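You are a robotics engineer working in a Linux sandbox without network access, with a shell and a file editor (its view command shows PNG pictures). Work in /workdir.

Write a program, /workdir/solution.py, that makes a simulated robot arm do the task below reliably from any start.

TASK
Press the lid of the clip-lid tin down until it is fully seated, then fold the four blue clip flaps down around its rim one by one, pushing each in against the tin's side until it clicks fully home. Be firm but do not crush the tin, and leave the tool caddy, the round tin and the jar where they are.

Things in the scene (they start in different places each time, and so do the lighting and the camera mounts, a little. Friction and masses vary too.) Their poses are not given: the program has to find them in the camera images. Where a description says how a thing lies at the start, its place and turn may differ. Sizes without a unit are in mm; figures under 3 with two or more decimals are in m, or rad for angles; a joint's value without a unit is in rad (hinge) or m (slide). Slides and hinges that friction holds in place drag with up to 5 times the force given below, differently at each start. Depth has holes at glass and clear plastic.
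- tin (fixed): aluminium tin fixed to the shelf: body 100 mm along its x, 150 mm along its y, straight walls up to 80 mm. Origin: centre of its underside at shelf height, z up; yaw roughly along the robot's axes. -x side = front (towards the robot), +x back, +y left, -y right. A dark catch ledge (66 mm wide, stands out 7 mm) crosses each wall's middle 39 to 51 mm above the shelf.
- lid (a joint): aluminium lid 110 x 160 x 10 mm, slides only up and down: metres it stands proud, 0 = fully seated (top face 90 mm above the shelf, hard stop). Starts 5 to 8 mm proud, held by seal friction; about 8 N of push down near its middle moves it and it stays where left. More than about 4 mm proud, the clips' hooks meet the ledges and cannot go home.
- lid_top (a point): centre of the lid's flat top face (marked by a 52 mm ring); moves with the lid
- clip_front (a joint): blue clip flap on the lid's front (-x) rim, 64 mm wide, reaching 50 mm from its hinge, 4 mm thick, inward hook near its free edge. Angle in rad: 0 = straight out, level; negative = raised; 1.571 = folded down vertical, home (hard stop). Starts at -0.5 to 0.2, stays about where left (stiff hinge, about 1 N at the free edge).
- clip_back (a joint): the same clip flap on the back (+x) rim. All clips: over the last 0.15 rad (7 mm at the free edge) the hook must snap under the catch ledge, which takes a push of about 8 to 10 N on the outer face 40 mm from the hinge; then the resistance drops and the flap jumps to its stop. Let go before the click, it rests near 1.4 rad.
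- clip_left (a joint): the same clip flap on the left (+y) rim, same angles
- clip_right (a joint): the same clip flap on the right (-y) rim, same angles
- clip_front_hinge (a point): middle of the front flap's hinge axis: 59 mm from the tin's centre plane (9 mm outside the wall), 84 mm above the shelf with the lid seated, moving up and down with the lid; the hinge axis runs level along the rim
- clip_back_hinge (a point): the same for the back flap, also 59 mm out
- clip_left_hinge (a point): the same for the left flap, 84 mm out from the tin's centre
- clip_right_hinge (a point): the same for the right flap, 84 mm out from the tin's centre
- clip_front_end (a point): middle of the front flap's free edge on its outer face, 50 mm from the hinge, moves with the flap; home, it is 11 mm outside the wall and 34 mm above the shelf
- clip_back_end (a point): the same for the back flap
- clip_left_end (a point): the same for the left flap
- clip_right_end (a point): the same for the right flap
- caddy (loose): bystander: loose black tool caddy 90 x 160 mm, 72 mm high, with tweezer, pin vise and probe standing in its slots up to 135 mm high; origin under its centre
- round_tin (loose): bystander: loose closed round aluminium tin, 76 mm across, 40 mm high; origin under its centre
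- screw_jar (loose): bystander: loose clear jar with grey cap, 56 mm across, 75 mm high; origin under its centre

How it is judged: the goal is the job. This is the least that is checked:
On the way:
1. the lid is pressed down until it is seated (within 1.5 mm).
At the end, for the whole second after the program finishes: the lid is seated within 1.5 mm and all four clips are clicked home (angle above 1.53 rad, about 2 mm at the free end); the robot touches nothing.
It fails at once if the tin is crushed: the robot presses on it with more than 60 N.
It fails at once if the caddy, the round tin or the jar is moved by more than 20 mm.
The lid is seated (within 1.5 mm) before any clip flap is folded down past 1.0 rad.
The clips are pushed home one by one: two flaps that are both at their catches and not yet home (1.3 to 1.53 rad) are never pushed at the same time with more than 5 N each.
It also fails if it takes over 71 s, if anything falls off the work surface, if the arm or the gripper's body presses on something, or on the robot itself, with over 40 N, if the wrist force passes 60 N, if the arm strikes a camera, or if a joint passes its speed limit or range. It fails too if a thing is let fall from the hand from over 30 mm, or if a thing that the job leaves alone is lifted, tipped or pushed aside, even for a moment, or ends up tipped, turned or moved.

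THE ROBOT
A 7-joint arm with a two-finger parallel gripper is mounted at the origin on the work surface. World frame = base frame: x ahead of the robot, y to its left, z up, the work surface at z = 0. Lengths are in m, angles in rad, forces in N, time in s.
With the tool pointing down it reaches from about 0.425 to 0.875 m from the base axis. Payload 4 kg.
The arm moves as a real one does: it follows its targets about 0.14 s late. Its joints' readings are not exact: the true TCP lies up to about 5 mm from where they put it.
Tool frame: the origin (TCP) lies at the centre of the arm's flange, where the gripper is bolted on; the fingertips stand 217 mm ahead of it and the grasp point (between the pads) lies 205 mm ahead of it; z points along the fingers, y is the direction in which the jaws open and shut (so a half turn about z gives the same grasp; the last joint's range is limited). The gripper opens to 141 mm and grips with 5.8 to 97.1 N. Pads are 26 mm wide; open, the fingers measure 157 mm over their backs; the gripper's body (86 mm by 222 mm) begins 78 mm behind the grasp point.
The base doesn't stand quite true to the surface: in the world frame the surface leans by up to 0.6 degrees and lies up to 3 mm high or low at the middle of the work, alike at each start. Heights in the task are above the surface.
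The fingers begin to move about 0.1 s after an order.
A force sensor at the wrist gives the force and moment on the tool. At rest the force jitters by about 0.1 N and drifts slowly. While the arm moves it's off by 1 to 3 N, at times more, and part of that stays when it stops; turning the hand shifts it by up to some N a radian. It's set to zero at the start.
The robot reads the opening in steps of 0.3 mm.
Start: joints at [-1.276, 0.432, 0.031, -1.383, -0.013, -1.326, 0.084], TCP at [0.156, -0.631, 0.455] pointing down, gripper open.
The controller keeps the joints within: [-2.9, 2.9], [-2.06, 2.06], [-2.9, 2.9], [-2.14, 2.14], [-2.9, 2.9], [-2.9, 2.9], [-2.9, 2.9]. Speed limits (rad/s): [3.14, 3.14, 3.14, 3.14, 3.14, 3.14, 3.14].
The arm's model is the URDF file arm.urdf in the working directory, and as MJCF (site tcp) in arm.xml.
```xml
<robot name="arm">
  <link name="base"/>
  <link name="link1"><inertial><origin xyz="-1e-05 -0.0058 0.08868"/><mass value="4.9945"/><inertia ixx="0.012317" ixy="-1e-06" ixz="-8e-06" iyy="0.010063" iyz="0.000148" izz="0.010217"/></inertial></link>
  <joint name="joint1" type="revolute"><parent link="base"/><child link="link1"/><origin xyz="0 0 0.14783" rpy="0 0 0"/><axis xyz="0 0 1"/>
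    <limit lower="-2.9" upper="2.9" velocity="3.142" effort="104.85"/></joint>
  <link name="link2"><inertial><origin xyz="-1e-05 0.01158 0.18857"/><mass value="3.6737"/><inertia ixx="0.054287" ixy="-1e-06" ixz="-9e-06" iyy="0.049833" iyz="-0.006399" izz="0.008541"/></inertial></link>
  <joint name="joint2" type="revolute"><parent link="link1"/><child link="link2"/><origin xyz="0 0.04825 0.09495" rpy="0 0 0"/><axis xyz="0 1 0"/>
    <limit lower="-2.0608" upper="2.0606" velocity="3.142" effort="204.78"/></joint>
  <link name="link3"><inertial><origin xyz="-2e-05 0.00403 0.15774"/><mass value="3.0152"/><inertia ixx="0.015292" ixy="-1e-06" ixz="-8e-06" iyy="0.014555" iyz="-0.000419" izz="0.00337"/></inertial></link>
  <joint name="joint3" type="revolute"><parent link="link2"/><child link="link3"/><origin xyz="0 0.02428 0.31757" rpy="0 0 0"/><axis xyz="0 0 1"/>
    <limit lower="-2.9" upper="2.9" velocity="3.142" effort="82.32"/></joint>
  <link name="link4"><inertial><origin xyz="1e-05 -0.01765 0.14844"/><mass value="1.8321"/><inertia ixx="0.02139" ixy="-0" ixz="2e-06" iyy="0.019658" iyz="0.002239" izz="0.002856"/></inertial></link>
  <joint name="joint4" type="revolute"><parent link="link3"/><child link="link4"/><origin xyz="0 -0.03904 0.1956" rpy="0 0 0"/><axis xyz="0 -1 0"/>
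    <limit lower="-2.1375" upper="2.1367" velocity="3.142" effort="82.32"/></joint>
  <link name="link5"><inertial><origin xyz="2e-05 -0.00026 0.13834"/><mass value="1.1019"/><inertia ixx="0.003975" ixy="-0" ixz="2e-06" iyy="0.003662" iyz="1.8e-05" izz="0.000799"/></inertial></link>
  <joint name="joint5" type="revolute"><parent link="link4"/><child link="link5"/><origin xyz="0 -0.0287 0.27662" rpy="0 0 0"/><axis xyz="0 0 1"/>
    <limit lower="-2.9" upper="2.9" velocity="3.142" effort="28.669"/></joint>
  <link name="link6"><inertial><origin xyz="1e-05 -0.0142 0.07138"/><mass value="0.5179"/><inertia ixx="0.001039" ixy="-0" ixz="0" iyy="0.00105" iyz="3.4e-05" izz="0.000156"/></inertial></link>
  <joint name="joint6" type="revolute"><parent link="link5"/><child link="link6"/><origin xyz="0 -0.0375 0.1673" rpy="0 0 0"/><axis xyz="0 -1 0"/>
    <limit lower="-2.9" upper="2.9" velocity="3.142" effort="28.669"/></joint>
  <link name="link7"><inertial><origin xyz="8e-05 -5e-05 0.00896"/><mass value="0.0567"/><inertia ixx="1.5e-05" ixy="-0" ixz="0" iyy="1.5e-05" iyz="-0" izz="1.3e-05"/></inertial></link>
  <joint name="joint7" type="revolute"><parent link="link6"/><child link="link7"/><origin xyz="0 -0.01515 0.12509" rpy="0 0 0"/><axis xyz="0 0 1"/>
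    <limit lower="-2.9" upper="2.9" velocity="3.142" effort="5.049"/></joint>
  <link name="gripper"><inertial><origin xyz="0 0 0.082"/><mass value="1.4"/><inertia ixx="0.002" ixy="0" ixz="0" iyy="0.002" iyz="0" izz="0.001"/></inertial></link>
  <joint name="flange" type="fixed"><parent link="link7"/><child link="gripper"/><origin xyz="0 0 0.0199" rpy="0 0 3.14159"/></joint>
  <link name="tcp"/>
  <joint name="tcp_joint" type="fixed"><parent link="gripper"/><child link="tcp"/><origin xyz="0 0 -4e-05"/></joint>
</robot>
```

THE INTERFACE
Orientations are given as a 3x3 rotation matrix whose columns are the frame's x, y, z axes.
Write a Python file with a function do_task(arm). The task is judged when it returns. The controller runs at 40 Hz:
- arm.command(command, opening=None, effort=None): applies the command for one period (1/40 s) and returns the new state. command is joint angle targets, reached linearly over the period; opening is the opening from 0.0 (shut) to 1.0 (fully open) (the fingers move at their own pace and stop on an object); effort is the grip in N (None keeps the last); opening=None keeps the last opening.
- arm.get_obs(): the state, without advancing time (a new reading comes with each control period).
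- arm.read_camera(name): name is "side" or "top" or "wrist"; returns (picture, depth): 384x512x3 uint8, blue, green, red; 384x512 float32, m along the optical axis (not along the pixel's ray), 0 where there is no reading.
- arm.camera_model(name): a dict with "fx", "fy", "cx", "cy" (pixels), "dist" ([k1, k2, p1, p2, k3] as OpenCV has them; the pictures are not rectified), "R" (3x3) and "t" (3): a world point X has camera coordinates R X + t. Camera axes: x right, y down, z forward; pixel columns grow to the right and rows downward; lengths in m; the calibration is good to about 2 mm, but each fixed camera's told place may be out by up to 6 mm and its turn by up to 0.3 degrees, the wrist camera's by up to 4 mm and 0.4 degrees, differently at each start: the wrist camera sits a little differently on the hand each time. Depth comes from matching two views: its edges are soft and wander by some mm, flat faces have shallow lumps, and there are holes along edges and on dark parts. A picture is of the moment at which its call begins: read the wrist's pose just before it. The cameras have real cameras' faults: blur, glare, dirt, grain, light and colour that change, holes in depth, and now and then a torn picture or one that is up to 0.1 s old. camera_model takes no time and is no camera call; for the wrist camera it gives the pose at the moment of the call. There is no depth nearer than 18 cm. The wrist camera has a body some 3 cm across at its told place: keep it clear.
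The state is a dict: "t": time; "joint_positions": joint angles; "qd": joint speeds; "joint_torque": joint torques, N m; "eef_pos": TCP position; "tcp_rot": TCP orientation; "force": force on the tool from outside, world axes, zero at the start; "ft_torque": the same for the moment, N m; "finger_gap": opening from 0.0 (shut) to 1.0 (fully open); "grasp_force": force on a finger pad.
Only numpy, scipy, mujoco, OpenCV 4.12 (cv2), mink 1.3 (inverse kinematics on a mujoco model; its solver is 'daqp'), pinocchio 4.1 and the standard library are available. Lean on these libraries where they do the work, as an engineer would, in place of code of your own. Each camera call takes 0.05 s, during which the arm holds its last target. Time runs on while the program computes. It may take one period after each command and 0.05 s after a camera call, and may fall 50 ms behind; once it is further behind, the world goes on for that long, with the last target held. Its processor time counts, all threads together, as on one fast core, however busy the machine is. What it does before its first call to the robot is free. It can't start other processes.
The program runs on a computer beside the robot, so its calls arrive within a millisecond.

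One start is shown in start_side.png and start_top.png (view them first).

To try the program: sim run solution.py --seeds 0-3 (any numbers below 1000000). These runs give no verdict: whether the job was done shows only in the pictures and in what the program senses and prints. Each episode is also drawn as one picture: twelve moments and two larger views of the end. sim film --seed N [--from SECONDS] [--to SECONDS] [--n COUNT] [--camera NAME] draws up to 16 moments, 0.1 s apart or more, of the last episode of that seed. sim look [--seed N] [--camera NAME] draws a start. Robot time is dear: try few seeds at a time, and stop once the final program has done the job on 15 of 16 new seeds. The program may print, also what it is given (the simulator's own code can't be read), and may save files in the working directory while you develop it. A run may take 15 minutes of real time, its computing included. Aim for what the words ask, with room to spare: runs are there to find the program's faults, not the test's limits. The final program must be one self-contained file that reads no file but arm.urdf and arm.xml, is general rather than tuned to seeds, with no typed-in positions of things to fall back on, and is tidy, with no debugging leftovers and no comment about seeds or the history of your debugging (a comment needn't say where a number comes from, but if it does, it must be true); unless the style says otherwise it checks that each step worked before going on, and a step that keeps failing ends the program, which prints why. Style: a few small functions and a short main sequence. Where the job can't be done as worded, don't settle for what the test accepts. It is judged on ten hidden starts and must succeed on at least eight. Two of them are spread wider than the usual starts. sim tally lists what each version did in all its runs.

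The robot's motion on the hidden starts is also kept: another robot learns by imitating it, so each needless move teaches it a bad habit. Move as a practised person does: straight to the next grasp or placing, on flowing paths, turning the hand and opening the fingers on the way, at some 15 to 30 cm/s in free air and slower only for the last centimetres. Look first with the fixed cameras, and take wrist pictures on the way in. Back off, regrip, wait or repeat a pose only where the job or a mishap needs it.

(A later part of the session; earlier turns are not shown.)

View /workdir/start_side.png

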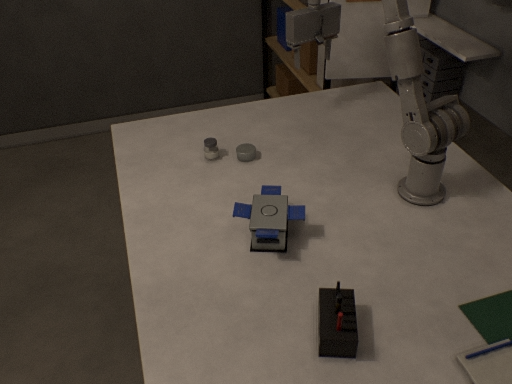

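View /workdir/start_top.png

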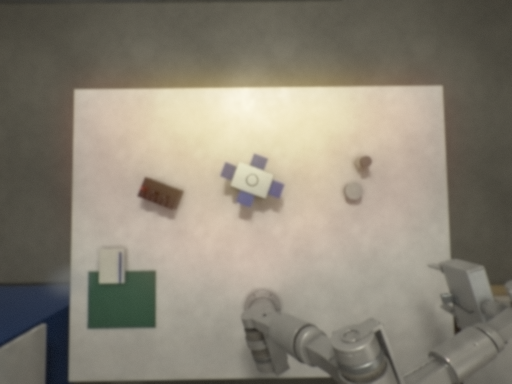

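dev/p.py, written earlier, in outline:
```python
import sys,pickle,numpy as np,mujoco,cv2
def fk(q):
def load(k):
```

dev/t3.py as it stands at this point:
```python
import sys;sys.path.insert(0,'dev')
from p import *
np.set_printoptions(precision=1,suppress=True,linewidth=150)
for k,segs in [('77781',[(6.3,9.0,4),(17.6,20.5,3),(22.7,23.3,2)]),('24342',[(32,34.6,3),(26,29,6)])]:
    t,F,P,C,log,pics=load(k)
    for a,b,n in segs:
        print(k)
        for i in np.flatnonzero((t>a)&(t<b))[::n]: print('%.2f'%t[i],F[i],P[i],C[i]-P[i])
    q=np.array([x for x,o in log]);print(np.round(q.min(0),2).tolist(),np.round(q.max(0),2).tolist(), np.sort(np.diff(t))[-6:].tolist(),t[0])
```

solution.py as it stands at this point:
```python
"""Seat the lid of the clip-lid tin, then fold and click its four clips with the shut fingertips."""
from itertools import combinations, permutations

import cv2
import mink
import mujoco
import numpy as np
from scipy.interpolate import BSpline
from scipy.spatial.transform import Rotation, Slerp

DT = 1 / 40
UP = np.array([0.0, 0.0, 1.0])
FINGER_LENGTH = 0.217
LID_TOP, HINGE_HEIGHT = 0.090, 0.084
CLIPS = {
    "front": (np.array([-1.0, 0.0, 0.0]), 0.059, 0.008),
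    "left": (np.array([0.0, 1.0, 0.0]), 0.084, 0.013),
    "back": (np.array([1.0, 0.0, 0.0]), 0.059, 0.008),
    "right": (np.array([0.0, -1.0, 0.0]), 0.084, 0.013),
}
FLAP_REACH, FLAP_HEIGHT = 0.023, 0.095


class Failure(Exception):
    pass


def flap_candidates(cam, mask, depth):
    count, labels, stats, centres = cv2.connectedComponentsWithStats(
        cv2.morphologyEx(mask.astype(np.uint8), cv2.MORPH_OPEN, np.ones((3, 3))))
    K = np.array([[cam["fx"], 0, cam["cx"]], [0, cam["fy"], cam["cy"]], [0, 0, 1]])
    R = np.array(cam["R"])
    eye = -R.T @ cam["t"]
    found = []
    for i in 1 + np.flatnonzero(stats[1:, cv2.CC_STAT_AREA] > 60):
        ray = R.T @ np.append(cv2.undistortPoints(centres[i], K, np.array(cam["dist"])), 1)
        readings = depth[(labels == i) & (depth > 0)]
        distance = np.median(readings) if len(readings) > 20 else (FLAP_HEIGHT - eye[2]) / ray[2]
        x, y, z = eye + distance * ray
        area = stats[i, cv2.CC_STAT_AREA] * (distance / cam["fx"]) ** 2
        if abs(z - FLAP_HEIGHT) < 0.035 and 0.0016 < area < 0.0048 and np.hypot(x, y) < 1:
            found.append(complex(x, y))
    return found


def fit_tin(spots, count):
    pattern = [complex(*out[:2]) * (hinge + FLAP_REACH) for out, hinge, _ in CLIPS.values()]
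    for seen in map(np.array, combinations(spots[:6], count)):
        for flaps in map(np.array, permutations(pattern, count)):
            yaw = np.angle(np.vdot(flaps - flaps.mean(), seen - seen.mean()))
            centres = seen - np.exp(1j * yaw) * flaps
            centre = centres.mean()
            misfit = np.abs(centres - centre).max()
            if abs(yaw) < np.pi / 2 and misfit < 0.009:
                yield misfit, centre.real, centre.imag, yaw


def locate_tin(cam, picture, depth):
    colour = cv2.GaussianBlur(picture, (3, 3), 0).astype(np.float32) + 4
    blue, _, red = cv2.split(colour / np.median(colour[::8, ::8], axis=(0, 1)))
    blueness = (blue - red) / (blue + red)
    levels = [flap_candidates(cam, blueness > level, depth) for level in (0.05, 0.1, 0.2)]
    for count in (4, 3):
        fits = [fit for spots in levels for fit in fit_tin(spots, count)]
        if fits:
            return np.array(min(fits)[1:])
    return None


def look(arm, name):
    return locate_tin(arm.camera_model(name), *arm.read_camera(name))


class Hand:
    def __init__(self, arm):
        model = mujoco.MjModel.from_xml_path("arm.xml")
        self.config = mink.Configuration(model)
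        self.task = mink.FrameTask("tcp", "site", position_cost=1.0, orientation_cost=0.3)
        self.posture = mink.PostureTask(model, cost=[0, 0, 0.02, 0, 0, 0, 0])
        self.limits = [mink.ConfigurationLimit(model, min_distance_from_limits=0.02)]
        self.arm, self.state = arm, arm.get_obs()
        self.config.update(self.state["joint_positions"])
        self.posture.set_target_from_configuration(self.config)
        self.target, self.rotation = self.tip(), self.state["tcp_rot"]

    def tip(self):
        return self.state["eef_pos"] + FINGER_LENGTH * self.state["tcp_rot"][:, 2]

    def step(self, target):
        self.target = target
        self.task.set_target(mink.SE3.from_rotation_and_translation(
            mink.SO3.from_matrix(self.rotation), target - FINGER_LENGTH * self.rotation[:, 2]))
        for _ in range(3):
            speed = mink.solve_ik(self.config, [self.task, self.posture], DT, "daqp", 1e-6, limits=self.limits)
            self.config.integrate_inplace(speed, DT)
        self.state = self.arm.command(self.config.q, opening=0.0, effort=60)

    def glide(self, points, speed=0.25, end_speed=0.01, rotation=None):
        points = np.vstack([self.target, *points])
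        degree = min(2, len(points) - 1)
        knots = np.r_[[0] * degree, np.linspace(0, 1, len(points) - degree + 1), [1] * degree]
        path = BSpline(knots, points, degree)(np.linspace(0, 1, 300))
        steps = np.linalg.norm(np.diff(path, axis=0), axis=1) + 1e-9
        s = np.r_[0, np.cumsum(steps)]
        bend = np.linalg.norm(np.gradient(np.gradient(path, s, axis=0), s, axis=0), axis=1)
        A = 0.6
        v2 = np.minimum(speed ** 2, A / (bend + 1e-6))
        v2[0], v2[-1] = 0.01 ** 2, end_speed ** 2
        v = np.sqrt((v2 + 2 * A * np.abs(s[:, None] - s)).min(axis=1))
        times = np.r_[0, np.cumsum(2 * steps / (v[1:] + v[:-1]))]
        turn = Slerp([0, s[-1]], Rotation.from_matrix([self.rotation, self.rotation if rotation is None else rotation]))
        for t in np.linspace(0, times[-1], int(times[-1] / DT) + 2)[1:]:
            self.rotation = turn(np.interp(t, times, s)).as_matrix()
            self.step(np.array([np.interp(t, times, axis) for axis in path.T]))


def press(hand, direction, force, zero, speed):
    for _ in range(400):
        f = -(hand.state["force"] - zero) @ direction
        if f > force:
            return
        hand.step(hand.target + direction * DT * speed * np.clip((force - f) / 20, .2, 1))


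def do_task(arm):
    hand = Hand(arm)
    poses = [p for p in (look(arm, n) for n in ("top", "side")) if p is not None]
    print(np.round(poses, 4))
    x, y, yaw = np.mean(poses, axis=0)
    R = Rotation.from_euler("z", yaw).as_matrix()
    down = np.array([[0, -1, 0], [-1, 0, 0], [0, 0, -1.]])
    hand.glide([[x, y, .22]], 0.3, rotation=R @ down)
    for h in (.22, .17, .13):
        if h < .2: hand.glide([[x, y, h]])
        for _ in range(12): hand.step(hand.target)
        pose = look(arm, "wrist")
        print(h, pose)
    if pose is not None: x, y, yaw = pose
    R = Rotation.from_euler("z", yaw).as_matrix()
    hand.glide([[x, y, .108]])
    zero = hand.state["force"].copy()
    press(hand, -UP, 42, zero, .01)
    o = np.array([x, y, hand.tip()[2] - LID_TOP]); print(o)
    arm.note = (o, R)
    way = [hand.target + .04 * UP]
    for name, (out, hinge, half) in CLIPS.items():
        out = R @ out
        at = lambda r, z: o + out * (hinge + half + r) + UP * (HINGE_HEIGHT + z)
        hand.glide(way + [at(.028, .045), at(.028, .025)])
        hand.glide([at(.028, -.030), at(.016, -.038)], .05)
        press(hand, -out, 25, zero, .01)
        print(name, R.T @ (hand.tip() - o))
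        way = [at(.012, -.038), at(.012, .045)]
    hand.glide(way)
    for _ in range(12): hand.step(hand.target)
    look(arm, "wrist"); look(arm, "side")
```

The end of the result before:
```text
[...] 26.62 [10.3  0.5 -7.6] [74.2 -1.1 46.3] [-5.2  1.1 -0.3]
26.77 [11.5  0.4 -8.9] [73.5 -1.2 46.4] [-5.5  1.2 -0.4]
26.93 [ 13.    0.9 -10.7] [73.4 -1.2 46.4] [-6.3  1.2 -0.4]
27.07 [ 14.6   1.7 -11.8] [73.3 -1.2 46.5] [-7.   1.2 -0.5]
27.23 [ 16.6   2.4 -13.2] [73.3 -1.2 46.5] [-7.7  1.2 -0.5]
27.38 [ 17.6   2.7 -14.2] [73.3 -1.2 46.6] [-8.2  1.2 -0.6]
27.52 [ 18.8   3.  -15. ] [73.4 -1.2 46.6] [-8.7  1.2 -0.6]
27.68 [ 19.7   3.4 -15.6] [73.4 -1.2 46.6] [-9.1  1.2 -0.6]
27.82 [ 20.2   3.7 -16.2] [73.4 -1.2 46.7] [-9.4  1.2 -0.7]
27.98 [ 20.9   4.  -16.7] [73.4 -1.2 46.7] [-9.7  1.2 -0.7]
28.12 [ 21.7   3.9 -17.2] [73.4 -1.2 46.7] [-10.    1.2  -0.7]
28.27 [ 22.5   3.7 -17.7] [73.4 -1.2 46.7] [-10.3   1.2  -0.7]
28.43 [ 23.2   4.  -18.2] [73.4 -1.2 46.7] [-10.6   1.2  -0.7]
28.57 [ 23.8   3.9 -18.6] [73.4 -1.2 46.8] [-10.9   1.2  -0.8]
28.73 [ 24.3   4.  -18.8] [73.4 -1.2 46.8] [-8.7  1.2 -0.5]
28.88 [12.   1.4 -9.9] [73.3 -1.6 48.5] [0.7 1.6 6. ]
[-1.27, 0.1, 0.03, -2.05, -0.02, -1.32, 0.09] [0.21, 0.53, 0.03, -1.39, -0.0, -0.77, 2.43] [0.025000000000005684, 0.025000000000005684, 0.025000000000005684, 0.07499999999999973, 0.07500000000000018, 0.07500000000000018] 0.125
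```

```bash
cd /workdir; cat > solution.py <<'E'
"""Seat the lid of the clip-lid tin, then fold and click its four clips with the shut fingertips.

The cameras find the tin by its blue flaps. Heights and end stops are found by touch.
"""
from itertools import combinations, permutations

import cv2
import mink
import mujoco
import numpy as np
from scipy.interpolate import BSpline
from scipy.spatial.transform import Rotation, Slerp

DT = 1 / 40
UP = np.array([0.0, 0.0, 1.0])

# Geometry (m). Each clip: its bearing in the tin's frame, and its hinge's distance from the centre.
CLIPS = {"front": (np.pi, 0.059), "back": (0.0, 0.059), "right": (-np.pi / 2, 0.084), "left": (np.pi / 2, 0.084)}
LID_TOP, HINGE_HEIGHT = 0.090, 0.084
FLAP_FACE = 0.002                        # from a hinge's axis to its flap's outer face
FLAP_REACH, FLAP_HEIGHT = 0.023, 0.095   # middle of an open flap: beyond its hinge, above the surface
FINGER_LENGTH, FINGER_HALF_WIDTH = 0.217, 0.013

# Motion (m/s, m/s^2, rad/s).
TRAVEL_SPEED, APPROACH_SPEED, PUSH_SPEED = 0.28, 0.09, 0.022
ACCELERATION, TURN_SPEED = 0.8, 1.7

# Forces (N).
TOUCH_FORCE, FIRM_FORCE, RETRY_FORCE, BLOCKED_FORCE = 4.5, 19.0, 28.0, 30.0
FORCE_LIMIT = 50.0


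class Failure(Exception):
    """A step that did not work."""


def flap_candidates(cam, mask, depth):
    """Places (x + iy) of the patches in the mask that have an open flap's size and height."""
    mask = cv2.morphologyEx(mask.astype(np.uint8), cv2.MORPH_OPEN, np.ones((3, 3)))
    _, labels, stats, centres = cv2.connectedComponentsWithStats(mask)
    K = np.array([[cam["fx"], 0, cam["cx"]], [0, cam["fy"], cam["cy"]], [0, 0, 1]])
    R = np.array(cam["R"])
    eye = -R.T @ cam["t"]
    spots = []
    for i in 1 + np.flatnonzero(stats[1:, cv2.CC_STAT_AREA] > 60):
        ray = R.T @ np.append(cv2.undistortPoints(centres[i], K, np.array(cam["dist"])), 1)
        readings = depth[(labels == i) & (depth > 0)]
        distance = np.median(readings) if len(readings) > 20 else (FLAP_HEIGHT - eye[2]) / ray[2]
        x, y, z = eye + distance * ray
        area = stats[i, cv2.CC_STAT_AREA] * (distance / cam["fx"]) ** 2
        if abs(z - FLAP_HEIGHT) < 0.035 and 0.0016 < area < 0.0048 and np.hypot(x, y) < 1:
            spots.append(complex(x, y))
    return spots


def pattern_fits(spots, count):
    """Yield (misfit, x, y, yaw) for each way in which `count` of the spots match the tin's flaps."""
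    pattern = [np.exp(1j * bearing) * (hinge + FLAP_REACH) for bearing, hinge in CLIPS.values()]
    for seen in map(np.array, combinations(spots, count)):
        for flaps in map(np.array, permutations(pattern, count)):
            yaw = np.angle(np.vdot(flaps - flaps.mean(), seen - seen.mean()))
            centres = seen - np.exp(1j * yaw) * flaps
            centre = centres.mean()
            misfit = np.abs(centres - centre).max()
            if abs(yaw) < np.pi / 2 and misfit < 0.009:
                yield misfit, centre.real, centre.imag, yaw


def look(arm, camera):
    """The tin's (x, y, yaw) from one picture, or None. Several colour thresholds allow for glare."""
    cam = arm.camera_model(camera)
    picture, depth = arm.read_camera(camera)
    colour = cv2.GaussianBlur(picture, (3, 3), 0).astype(np.float32) + 4
    blue, _, red = cv2.split(colour / np.median(colour[::8, ::8], axis=(0, 1)))
    blueness = (blue - red) / (blue + red)
    levels = [flap_candidates(cam, blueness > level, depth) for level in (0.05, 0.1, 0.2)]
    for count in (4, 3):
        fits = [fit for spots in levels for fit in pattern_fits(spots, count)]
        if fits:
            return np.array(min(fits)[1:])
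    return None


def rounded_path(points):
    """A smooth path that cuts the polyline's corners: its points, their arc lengths and curvatures."""
    degree = min(2, len(points) - 1)
    knots = np.r_[[0] * degree, np.linspace(0, 1, len(points) - degree + 1), [1] * degree]
    path = BSpline(knots, np.array(points), degree)(np.linspace(0, 1, 300))
    s = np.r_[0, np.cumsum(np.linalg.norm(np.diff(path, axis=0), axis=1) + 1e-9)]
    return path, s, np.linalg.norm(np.gradient(np.gradient(path, s, axis=0), s, axis=0), axis=1)


class Hand:
    """Moves the point between the shut fingertips and feels the force on it."""

    def __init__(self, arm):
        model = mujoco.MjModel.from_xml_path("arm.xml")
        model.site("tcp").pos[2] += FINGER_LENGTH
        self.config = mink.Configuration(model)
        self.tip_task = mink.FrameTask("tcp", "site", position_cost=1.0, orientation_cost=0.1)
        self.elbow_task = mink.PostureTask(model, cost=[0, 0, 0.2, 0, 0, 0, 0])
        self.limits = [mink.ConfigurationLimit(model, min_distance_from_limits=0.03)]
        self.arm, self.state = arm, arm.get_obs()
        self.config.update(self.state["joint_positions"])
        self.elbow_task.set_target_from_configuration(self.config)
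        self.target, self.rotation, self.speed = self.tip(), self.state["tcp_rot"], 0.0
        self.readings, self.force_zero = [self.state["force"]], np.zeros(3)

    def tip(self):
        return self.state["eef_pos"] + FINGER_LENGTH * self.state["tcp_rot"][:, 2]

    def force(self):
        return self.state["force"] - self.force_zero

    def step(self, target):
        """Aim the fingertips at the target for one control period."""
        self.target, self.speed = target, np.linalg.norm(target - self.target) / DT
        self.tip_task.set_target(mink.SE3.from_rotation_and_translation(mink.SO3.from_matrix(self.rotation), target))
        for _ in range(3):
            rates = mink.solve_ik(self.config, [self.tip_task, self.elbow_task], DT, "daqp", 1e-6, limits=self.limits)
            self.config.integrate_inplace(rates, DT)
        self.state = self.arm.command(self.config.q, opening=0.0, effort=60)
        self.readings.append(self.state["force"])

    def glide(self, points, rotation=None, leave=0.0, approach=0.0, end_speed=0.0):
        """Sweep past the points to the last one, turning between the first `leave` and last `approach` metres.

        The approach is slower, starts by zeroing the force and is given up if something blocks it.
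        """
        path, s, curvature = rounded_path([self.target, *points])
        near = s[-1] - approach
        ends = Rotation.from_matrix([self.rotation, self.rotation if rotation is None else rotation])
        turned = np.sin(np.interp(s, [leave, near], [0, np.pi / 2])) ** 2
        twist = np.gradient(turned, s) * (ends[1] * ends[0].inv()).magnitude()
        cap = np.min([np.where(s < near, TRAVEL_SPEED, APPROACH_SPEED), TURN_SPEED / (np.abs(twist) + 1e-6),
                      np.sqrt(ACCELERATION / (curvature + 1e-6))], axis=0)
        cap[0], cap[-1] = self.speed, end_speed
        speed = np.sqrt(np.min(cap ** 2 + 2 * ACCELERATION * np.abs(s[:, None] - s), axis=1))
        times = np.r_[0, np.cumsum(2 * np.diff(s) / (speed[1:] + speed[:-1]))]
        slerp = Slerp([0, 1], ends)
        for t in np.linspace(0, times[-1], int(times[-1] / DT) + 2)[1:]:
            self.rotation = slerp(np.interp(t, times, turned)).as_matrix()
            self.step(np.array([np.interp(t, times, axis) for axis in path.T]))
            if np.interp(t, times, s) <= near:
                self.force_zero = np.median(self.readings[-10:], axis=0)
            elif np.linalg.norm(self.force()) > BLOCKED_FORCE:
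                self.glide([path[np.searchsorted(s, near)]])
                raise Failure("something blocked the fingers' approach")

    def push(self, direction, firm, stroke=0.0, dip=0.0):
        """Push until a hard stop bears the force `firm`, at least `stroke` beyond the first touch.

        The push slopes down by `dip`. Returns the fingertips' place at the stop, or None if none was felt.
        """
        start, history = self.target, []
        touched = self.tip() @ direction
        while (self.target - start) @ direction < 0.045:
            place, force = self.tip() @ direction, -self.force() @ direction
            history.append((place, force))
            if force < TOUCH_FORCE:
                touched = place
            rise_on_the_spot = force - min(f for p, f in history if p > place - 0.0004)
            if force > firm and rise_on_the_spot > 6 and place - touched >= stroke:
                return self.tip()
            spare = FORCE_LIMIT - np.linalg.norm(self.force())
            if spare < 0:
                break
            self.step(self.target + (direction - dip * UP) * PUSH_SPEED * DT * np.clip(spare / 35, 0.15, 1))
        self.glide([start])
        return None


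def facing(centre, outward):
    """Hand pointing down with the fingers' flat edges across `outward` and its camera away from the base."""
    x = outward if outward @ centre >= 0 else -outward
    return np.column_stack([x, np.cross(-UP, x), -UP])


class Clip:
    """One clip of a tin that stands at `origin`, turned by `yaw`."""

    def __init__(self, name, origin, yaw):
        bearing, distance = CLIPS[name]
        self.name = name
        self.outward = np.array([np.cos(yaw + bearing), np.sin(yaw + bearing), 0.0])
        self.hinge = origin + distance * self.outward + HINGE_HEIGHT * UP
        self.rotation = facing(origin, self.outward)
        # The arm rides up when it pushes towards its base; sloping down keeps it from lifting the lid.
        self.dip = 0.35 + 0.25 * self.outward @ self.hinge / np.linalg.norm(self.hinge[:2])
        self.home = self.at(FLAP_FACE, -0.033)
        self.before_catch = self.home + 0.010 * (self.outward + self.dip * UP)

    def at(self, out, up):
        """The fingertips' place when their inner edge is this far out and up from the hinge."""
        return self.hinge + (out + FINGER_HALF_WIDTH) * self.outward + up * UP

    def way_in(self):
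        return [self.at(0.028, 0.048), self.at(0.028, -0.020), self.before_catch]

    def way_out(self):
        return [self.home, self.at(0.018, -0.028), self.at(0.018, 0.048)]


def find_tin(arm):
    """The tin's (x, y, yaw) from the fixed cameras."""
    for _ in range(4):
        poses = [pose for pose in (look(arm, "top"), look(arm, "side")) if pose is not None]
        if poses and np.all(np.ptp(poses, axis=0) < [0.035, 0.035, 0.2]):
            return np.mean(poses, axis=0)
    raise Failure("the fixed cameras did not find the tin")


def come_over_lid(hand, pose):
    """Swing in over the lid and refine the tin's pose with a wrist picture on the way down."""
    centre = np.array([pose[0], pose[1], 0.0])
    over = centre + 0.24 * UP
    hand.glide([over + 0.2 * (hand.target - over), over, centre + 0.16 * UP, centre + 0.155 * UP],
               Clip("front", centre, pose[2]).rotation, approach=0.02, end_speed=APPROACH_SPEED)
    for _ in range(4):
        closer = look(hand.arm, "wrist")
        if closer is not None and np.all(np.abs(closer - pose) < [0.02, 0.02, 0.1]):
            return closer
    print("The wrist camera did not make out the flaps; going by the fixed cameras.")
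    return pose


def seat_lid(hand, x, y):
    """Press the lid's middle until it has slid onto its stop. Returns the tin's origin."""
    hand.glide([[x, y, LID_TOP + 0.035], [x, y, LID_TOP + 0.015]], approach=0.02, end_speed=PUSH_SPEED)
    top = hand.push(-UP, FIRM_FORCE, stroke=0.004)
    if top is None:
        raise Failure("the lid did not slide down onto its stop")
    return top - LID_TOP * UP


def close_clip(hand, clip, way_out, firm):
    """Leave by `way_out`, fold the flap down and push it home. Returns how far short of `home` it stopped."""
    hand.glide(way_out + clip.way_in(), clip.rotation, leave=0.05, approach=0.06, end_speed=PUSH_SPEED)
    stop = hand.push(-clip.outward, firm, dip=clip.dip)
    if stop is None:
        hand.glide(clip.way_out()[1:])
        raise Failure(f"the {clip.name} clip met no stop")
    return (stop - clip.home) @ clip.outward


def close_pair(hand, clips, way_out):
    """Close two opposite clips in turn. Both are home if their stops are the closed tin's width apart."""
    for firm in (FIRM_FORCE, RETRY_FORCE):
        excess = 0.0
        for clip in clips:
            excess += close_clip(hand, clip, way_out, firm)
            way_out = clip.way_out()
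        print(f"Width over the {clips[0].name} and {clips[1].name} clips: {excess * 1000:+.1f} mm from closed.")
        if abs(excess) < 0.002:
            return way_out
    hand.glide(way_out)
    raise Failure(f"the {clips[0].name} and {clips[1].name} clips are not both home")


def do_task(arm):
    hand = Hand(arm)
    try:
        x, y, yaw = come_over_lid(hand, find_tin(arm))
        origin = seat_lid(hand, x, y)
        way_out = [origin + LID_TOP * UP, origin + (LID_TOP + 0.042) * UP]
        for names in (("front", "back"), ("right", "left")):
            way_out = close_pair(hand, [Clip(name, origin, yaw) for name in names], way_out)
        hand.glide(way_out)
        print("The lid is seated and all four clips are home.")
    except Failure as failure:
        print(f"Stopped: {failure}.")
E
python3 - <<'E'
s=open('/workdir/dev/tail.py').read()
# dev-only probe: after the job, press the lid again to measure whether it had been lifted
probe='''
_seat=seat_lid; G={}
def seat_lid(hand,x,y):
    o=_seat(hand,x,y); G.update(hand=hand,o=o); print('origin',o.round(4)); return o
_job=do_task
def do_task(arm):
    _job(arm); h,o=G['hand'],G['o']
    h.glide([o+.13*UP,o+.097*UP],approach=.01,end_speed=PUSH_SPEED)
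    L=[]
    while h.force()[2]<15: h.step(h.target-UP*.008*DT); L.append((h.tip()[2]-o[2]-.09,h.force()[2]))
    print('probe: touch %.2f stop %.2f mm'%(1e3*[z for z,f in L if f<4][-1],1e3*L[-1][0]))
    h.glide([o+.12*UP])
'''
open('/workdir/dev/probe.py','w').write(probe)
E
cat solution.py dev/probe.py dev/tail.py > dev/logged.py; sim run dev/logged.py --seeds 2-4
```

```text
seed 2: ran (18.52 s)
  peaks (forces smoothed over 0.04 s; joint_speed as a share of its limit): {'wrist_N': 50.68, 'joint_speed': 0.19}
  printed:
    origin [ 0.5429 -0.006   0.0026]
    Stopped: the back clip met no stop.
    probe: touch 0.37 stop 0.15 mm
    log 24342
seed 3: ran (17.77 s)
  peaks (forces smoothed over 0.04 s; joint_speed as a share of its limit): {'wrist_N': 47.31, 'joint_speed': 0.21}
  printed:
    origin [ 0.5327 -0.0016  0.0027]
    Stopped: the back clip met no stop.
    probe: touch 0.30 stop 0.10 mm
    log 67677
seed 4: ran (26.37 s)
  peaks (forces smoothed over 0.04 s; joint_speed as a share of its limit): {'wrist_N': 49.41, 'joint_speed': 0.59}
  printed:
    origin [0.6088 0.1081 0.0038]
    Width over the front and back clips: +0.7 mm from closed.
    Stopped: the left clip met no stop.
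    probe: touch 0.27 stop 0.09 mm
    log 98092
seed 2 drawn, picture: /workdir/pics/film_36_2.png
seed 3 drawn, picture: /workdir/pics/film_36_3.png
seed 4 drawn, picture: /workdir/pics/film_36_4.png
3 run
```

```bash
cd /workdir; python3 dev/p.py 24342 67677 98092; cat > dev/t3.py <<'E'
import sys;sys.path.insert(0,'dev')
from p import *
np.set_printoptions(precision=1,suppress=True,linewidth=150)
for k in sys.argv[1:]:
    t,F,P,C,log,pics=load(k)
    j=np.argmax(np.linalg.norm(F,axis=1));print(k)
    for i in range(j-130,j,4): print('%.2f'%t[i],F[i],P[i],C[i]-P[i],np.degrees(log[i][1]['tcp_rot'][:2,2]))
E
python3 dev/t3.py 24342 98092
```

View /workdir/dev/a.png

```text
24342
10.47 [  3.2 -10.5   9.5] [-0.6  0.8 90. ] [ 0.3 10.2 -3.8] [ 0.7 -0.4]
10.57 [  4.  -12.8  12. ] [-0.7  0.7 90. ] [ 0.4 12.4 -5. ] [ 0.9 -0.5]
10.68 [  2.7 -13.9  12. ] [-0.5  0.7 90. ] [ 0.2 14.6 -6.2] [ 1.1 -0.5]
10.78 [  0.5 -14.9  12.8] [-0.4  0.6 90.1] [ 0.2 16.6 -7.4] [ 1.3 -0.6]
10.88 [ -0.3 -17.2  16.1] [-0.4  0.6 90. ] [ 0.1 18.5 -8.4] [ 1.5 -0.7]
10.97 [ -0.4 -19.3  17.8] [-0.4  0.5 90. ] [ 0.1 20.2 -9.3] [ 1.7 -0.8]
11.07 [ -0.7 -20.9  19.4] [-0.3  0.5 90. ] [  0.   21.7 -10.1] [ 1.9 -0.8]
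11.18 [ -0.9 -22.3  20.7] [-0.3  0.4 90. ] [  0.   23.1 -10.9] [ 2.  -0.9]
11.28 [ -1.  -23.5  22.2] [-0.3  0.4 90. ] [ -0.   24.4 -11.6] [ 2.2 -0.9]
11.38 [ -1.5 -24.8  23.3] [-0.2  0.3 90. ] [ -0.   25.5 -12.2] [ 2.3 -1. ]
11.47 [ -1.7 -25.8  24.5] [-0.2  0.3 90. ] [ -0.1  26.6 -12.8] [ 2.4 -1. ]
11.57 [ -1.7 -26.9  25.3] [-0.2  0.3 90. ] [ -0.1  27.5 -13.3] [ 2.6 -1.1]
11.68 [ -2.  -27.7  26.2] [-0.2  0.3 90. ] [ -0.1  28.4 -13.8] [ 2.7 -1.1]
11.78 [ -1.9 -28.6  27.1] [-0.2  0.2 90. ] [ -0.1  29.2 -14.2] [ 2.7 -1.1]
11.88 [ -2.  -29.4  27.9] [-0.2  0.2 90. ] [ -0.1  29.9 -14.6] [ 2.8 -1.1]
11.97 [ -2.1 -30.1  28.6] [-0.1  0.2 90. ] [ -0.1  30.5 -14.9] [ 2.9 -1.2]
12.07 [ -2.3 -30.6  29. ] [-0.1  0.2 90. ] [ -0.2  31.1 -15.2] [ 3.  -1.2]
12.18 [ -2.3 -31.1  29.6] [-0.1  0.2 90. ] [ -0.2  31.6 -15.5] [ 3.  -1.2]
12.28 [ -2.6 -31.7  30.2] [-0.1  0.1 90. ] [ -0.2  32.1 -15.8] [ 3.1 -1.2]
12.38 [ -2.5 -32.1  30.6] [-0.1  0.1 90. ] [ -0.2  32.5 -16. ] [ 3.1 -1.2]
12.47 [ -2.7 -32.5  31. ] [-0.1  0.1 90. ] [ -0.2  32.9 -16.2] [ 3.2 -1.2]
12.57 [ -2.7 -32.9  31.4] [-0.1  0.1 90. ] [ -0.2  33.2 -16.4] [ 3.2 -1.3]
12.68 [ -2.9 -33.2  31.8] [-0.1  0.1 90. ] [ -0.2  33.6 -16.6] [ 3.3 -1.3]
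12.78 [ -2.8 -33.5  32. ] [-0.1  0.1 90. ] [ -0.2  33.9 -16.8] [ 3.3 -1.3]
12.88 [ -3.  -33.8  32.5] [-0.1  0.1 90. ] [ -0.2  34.2 -17. ] [ 3.3 -1.3]
12.97 [ -3.1 -34.1  32.8] [-0.1  0.1 90. ] [ -0.2  34.6 -17.1] [ 3.4 -1.3]
13.07 [ -3.2 -34.5  33.2] [-0.   0.1 90. ] [ -0.2  34.9 -17.3] [ 3.4 -1.3]
13.18 [ -3.3 -34.8  33.5] [-0.  0. 90.] [ -0.2  35.3 -17.5] [ 3.4 -1.3]
13.28 [ -3.2 -35.   33.9] [-0.  0. 90.] [ -0.2  35.6 -17.7] [ 3.5 -1.3]
13.38 [ -3.3 -35.4  34.1] [-0.  0. 90.] [ -0.3  35.9 -17.9] [ 3.5 -1.4]
13.47 [ -3.5 -35.7  34.4] [-0.  0. 90.] [ -0.3  36.3 -18.1] [ 3.5 -1.4]
13.57 [ -3.6 -36.   34.8] [-0.  0. 90.] [ -0.3  36.6 -18.2] [ 3.6 -1.4]
13.68 [ -3.6 -36.4  35.2] [ 0.  0. 90.] [ -0.3  37.  -18.4] [ 3.6 -1.4]
98092
18.18 [ -0.3 -12.3  10.2] [ 0.9  0.5 91.3] [ 0.9  6.1 -1. ] [0.2 0.1]
18.27 [ -0.1 -14.1  12.5] [ 0.9  0.5 91.3] [ 1.   8.2 -2. ] [0.3 0.3]
18.38 [  0.1 -16.1  14.8] [ 0.8  0.4 91.3] [ 1.  10.2 -2.9] [0.5 0.4]
18.48 [  0.6 -18.2  17.2] [ 0.8  0.4 91.1] [ 1.  11.9 -3.6] [0.6 0.5]
18.57 [  1.  -19.4  19.2] [ 0.7  0.4 91.1] [ 1.1 13.5 -4.3] [0.7 0.6]
18.68 [  1.8 -20.5  20.2] [ 0.7  0.4 91. ] [ 1.1 14.9 -4.9] [0.8 0.7]
18.77 [  2.8 -21.   20.8] [ 0.6  0.3 91. ] [ 1.2 16.3 -5.6] [0.9 0.8]
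18.88 [  3.5 -21.7  21. ] [ 0.6  0.3 91. ] [ 1.2 17.6 -6.2] [0.9 0.9]
18.98 [  4.7 -22.3  22. ] [ 0.5  0.3 90.9] [ 1.3 18.9 -6.7] [1. 1.]
19.07 [  4.6 -23.6  22.2] [ 0.4  0.2 90.7] [ 1.4 20.  -7.1] [1. 1.]
19.18 [  5.  -24.6  23.2] [ 0.4  0.2 90.6] [ 1.4 21.1 -7.5] [1.1 1.1]
19.27 [  5.5 -25.4  25.3] [ 0.4  0.2 90.6] [ 1.5 22.  -7.9] [1.2 1.2]
19.38 [  5.8 -26.2  26.5] [ 0.3  0.2 90.6] [ 1.5 22.9 -8.3] [1.2 1.2]
19.48 [  6.  -27.   27.3] [ 0.3  0.2 90.5] [ 1.5 23.7 -8.6] [1.3 1.3]
19.57 [  6.1 -27.8  27.9] [ 0.3  0.1 90.4] [ 1.6 24.4 -8.9] [1.3 1.3]
19.68 [  6.3 -28.4  28.7] [ 0.2  0.1 90.4] [ 1.6 25.  -9.2] [1.4 1.4]
19.77 [  6.6 -28.8  29.3] [ 0.2  0.1 90.4] [ 1.6 25.6 -9.4] [1.4 1.4]
19.88 [  6.8 -29.4  30. ] [ 0.2  0.1 90.4] [ 1.6 26.1 -9.7] [1.4 1.4]
19.98 [  7.  -29.8  30.8] [ 0.2  0.1 90.3] [ 1.6 26.6 -9.9] [1.5 1.5]
20.07 [  6.8 -30.3  30.7] [ 0.1  0.1 90.2] [ 1.7 27.  -9.9] [1.5 1.5]
20.18 [  6.4 -30.8  29.7] [ 0.1  0.1 90.1] [  1.7  27.5 -10.1] [1.5 1.5]
20.27 [  6.9 -31.1  31.1] [ 0.1  0.1 90.1] [  1.8  27.9 -10.2] [1.5 1.6]
20.38 [  6.9 -31.4  31.4] [ 0.1  0.1 90.1] [  1.8  28.2 -10.4] [1.6 1.6]
20.48 [  7.1 -31.8  31.9] [ 0.1  0.1 90.1] [  1.8  28.5 -10.5] [1.6 1.6]
20.57 [  7.2 -32.   32.5] [ 0.1  0.1 90.1] [  1.8  28.9 -10.7] [1.6 1.6]
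20.68 [  7.4 -32.3  32.8] [ 0.1  0.  90.1] [  1.8  29.2 -10.9] [1.6 1.6]
20.77 [  7.5 -32.6  33.2] [ 0.  0. 90.] [  1.8  29.6 -11. ] [1.6 1.7]
20.88 [  7.6 -32.8  33.7] [ 0.  0. 90.] [  1.8  29.9 -11.2] [1.7 1.7]
20.98 [  7.8 -33.   34. ] [ 0.  0. 90.] [  1.8  30.2 -11.3] [1.7 1.7]
21.07 [  8.  -33.4  34.4] [ 0.  0. 90.] [  1.8  30.6 -11.5] [1.7 1.7]
21.18 [  8.2 -33.7  35. ] [ 0.  0. 90.] [  1.8  30.9 -11.6] [1.7 1.7]
21.27 [  8.4 -34.   35.4] [ 0.  0. 90.] [  1.9  31.2 -11.8] [1.7 1.8]
21.38 [  8.5 -34.2  35.8] [ 0.  0. 90.] [  1.9  31.6 -11.9] [1.8 1.8]
```

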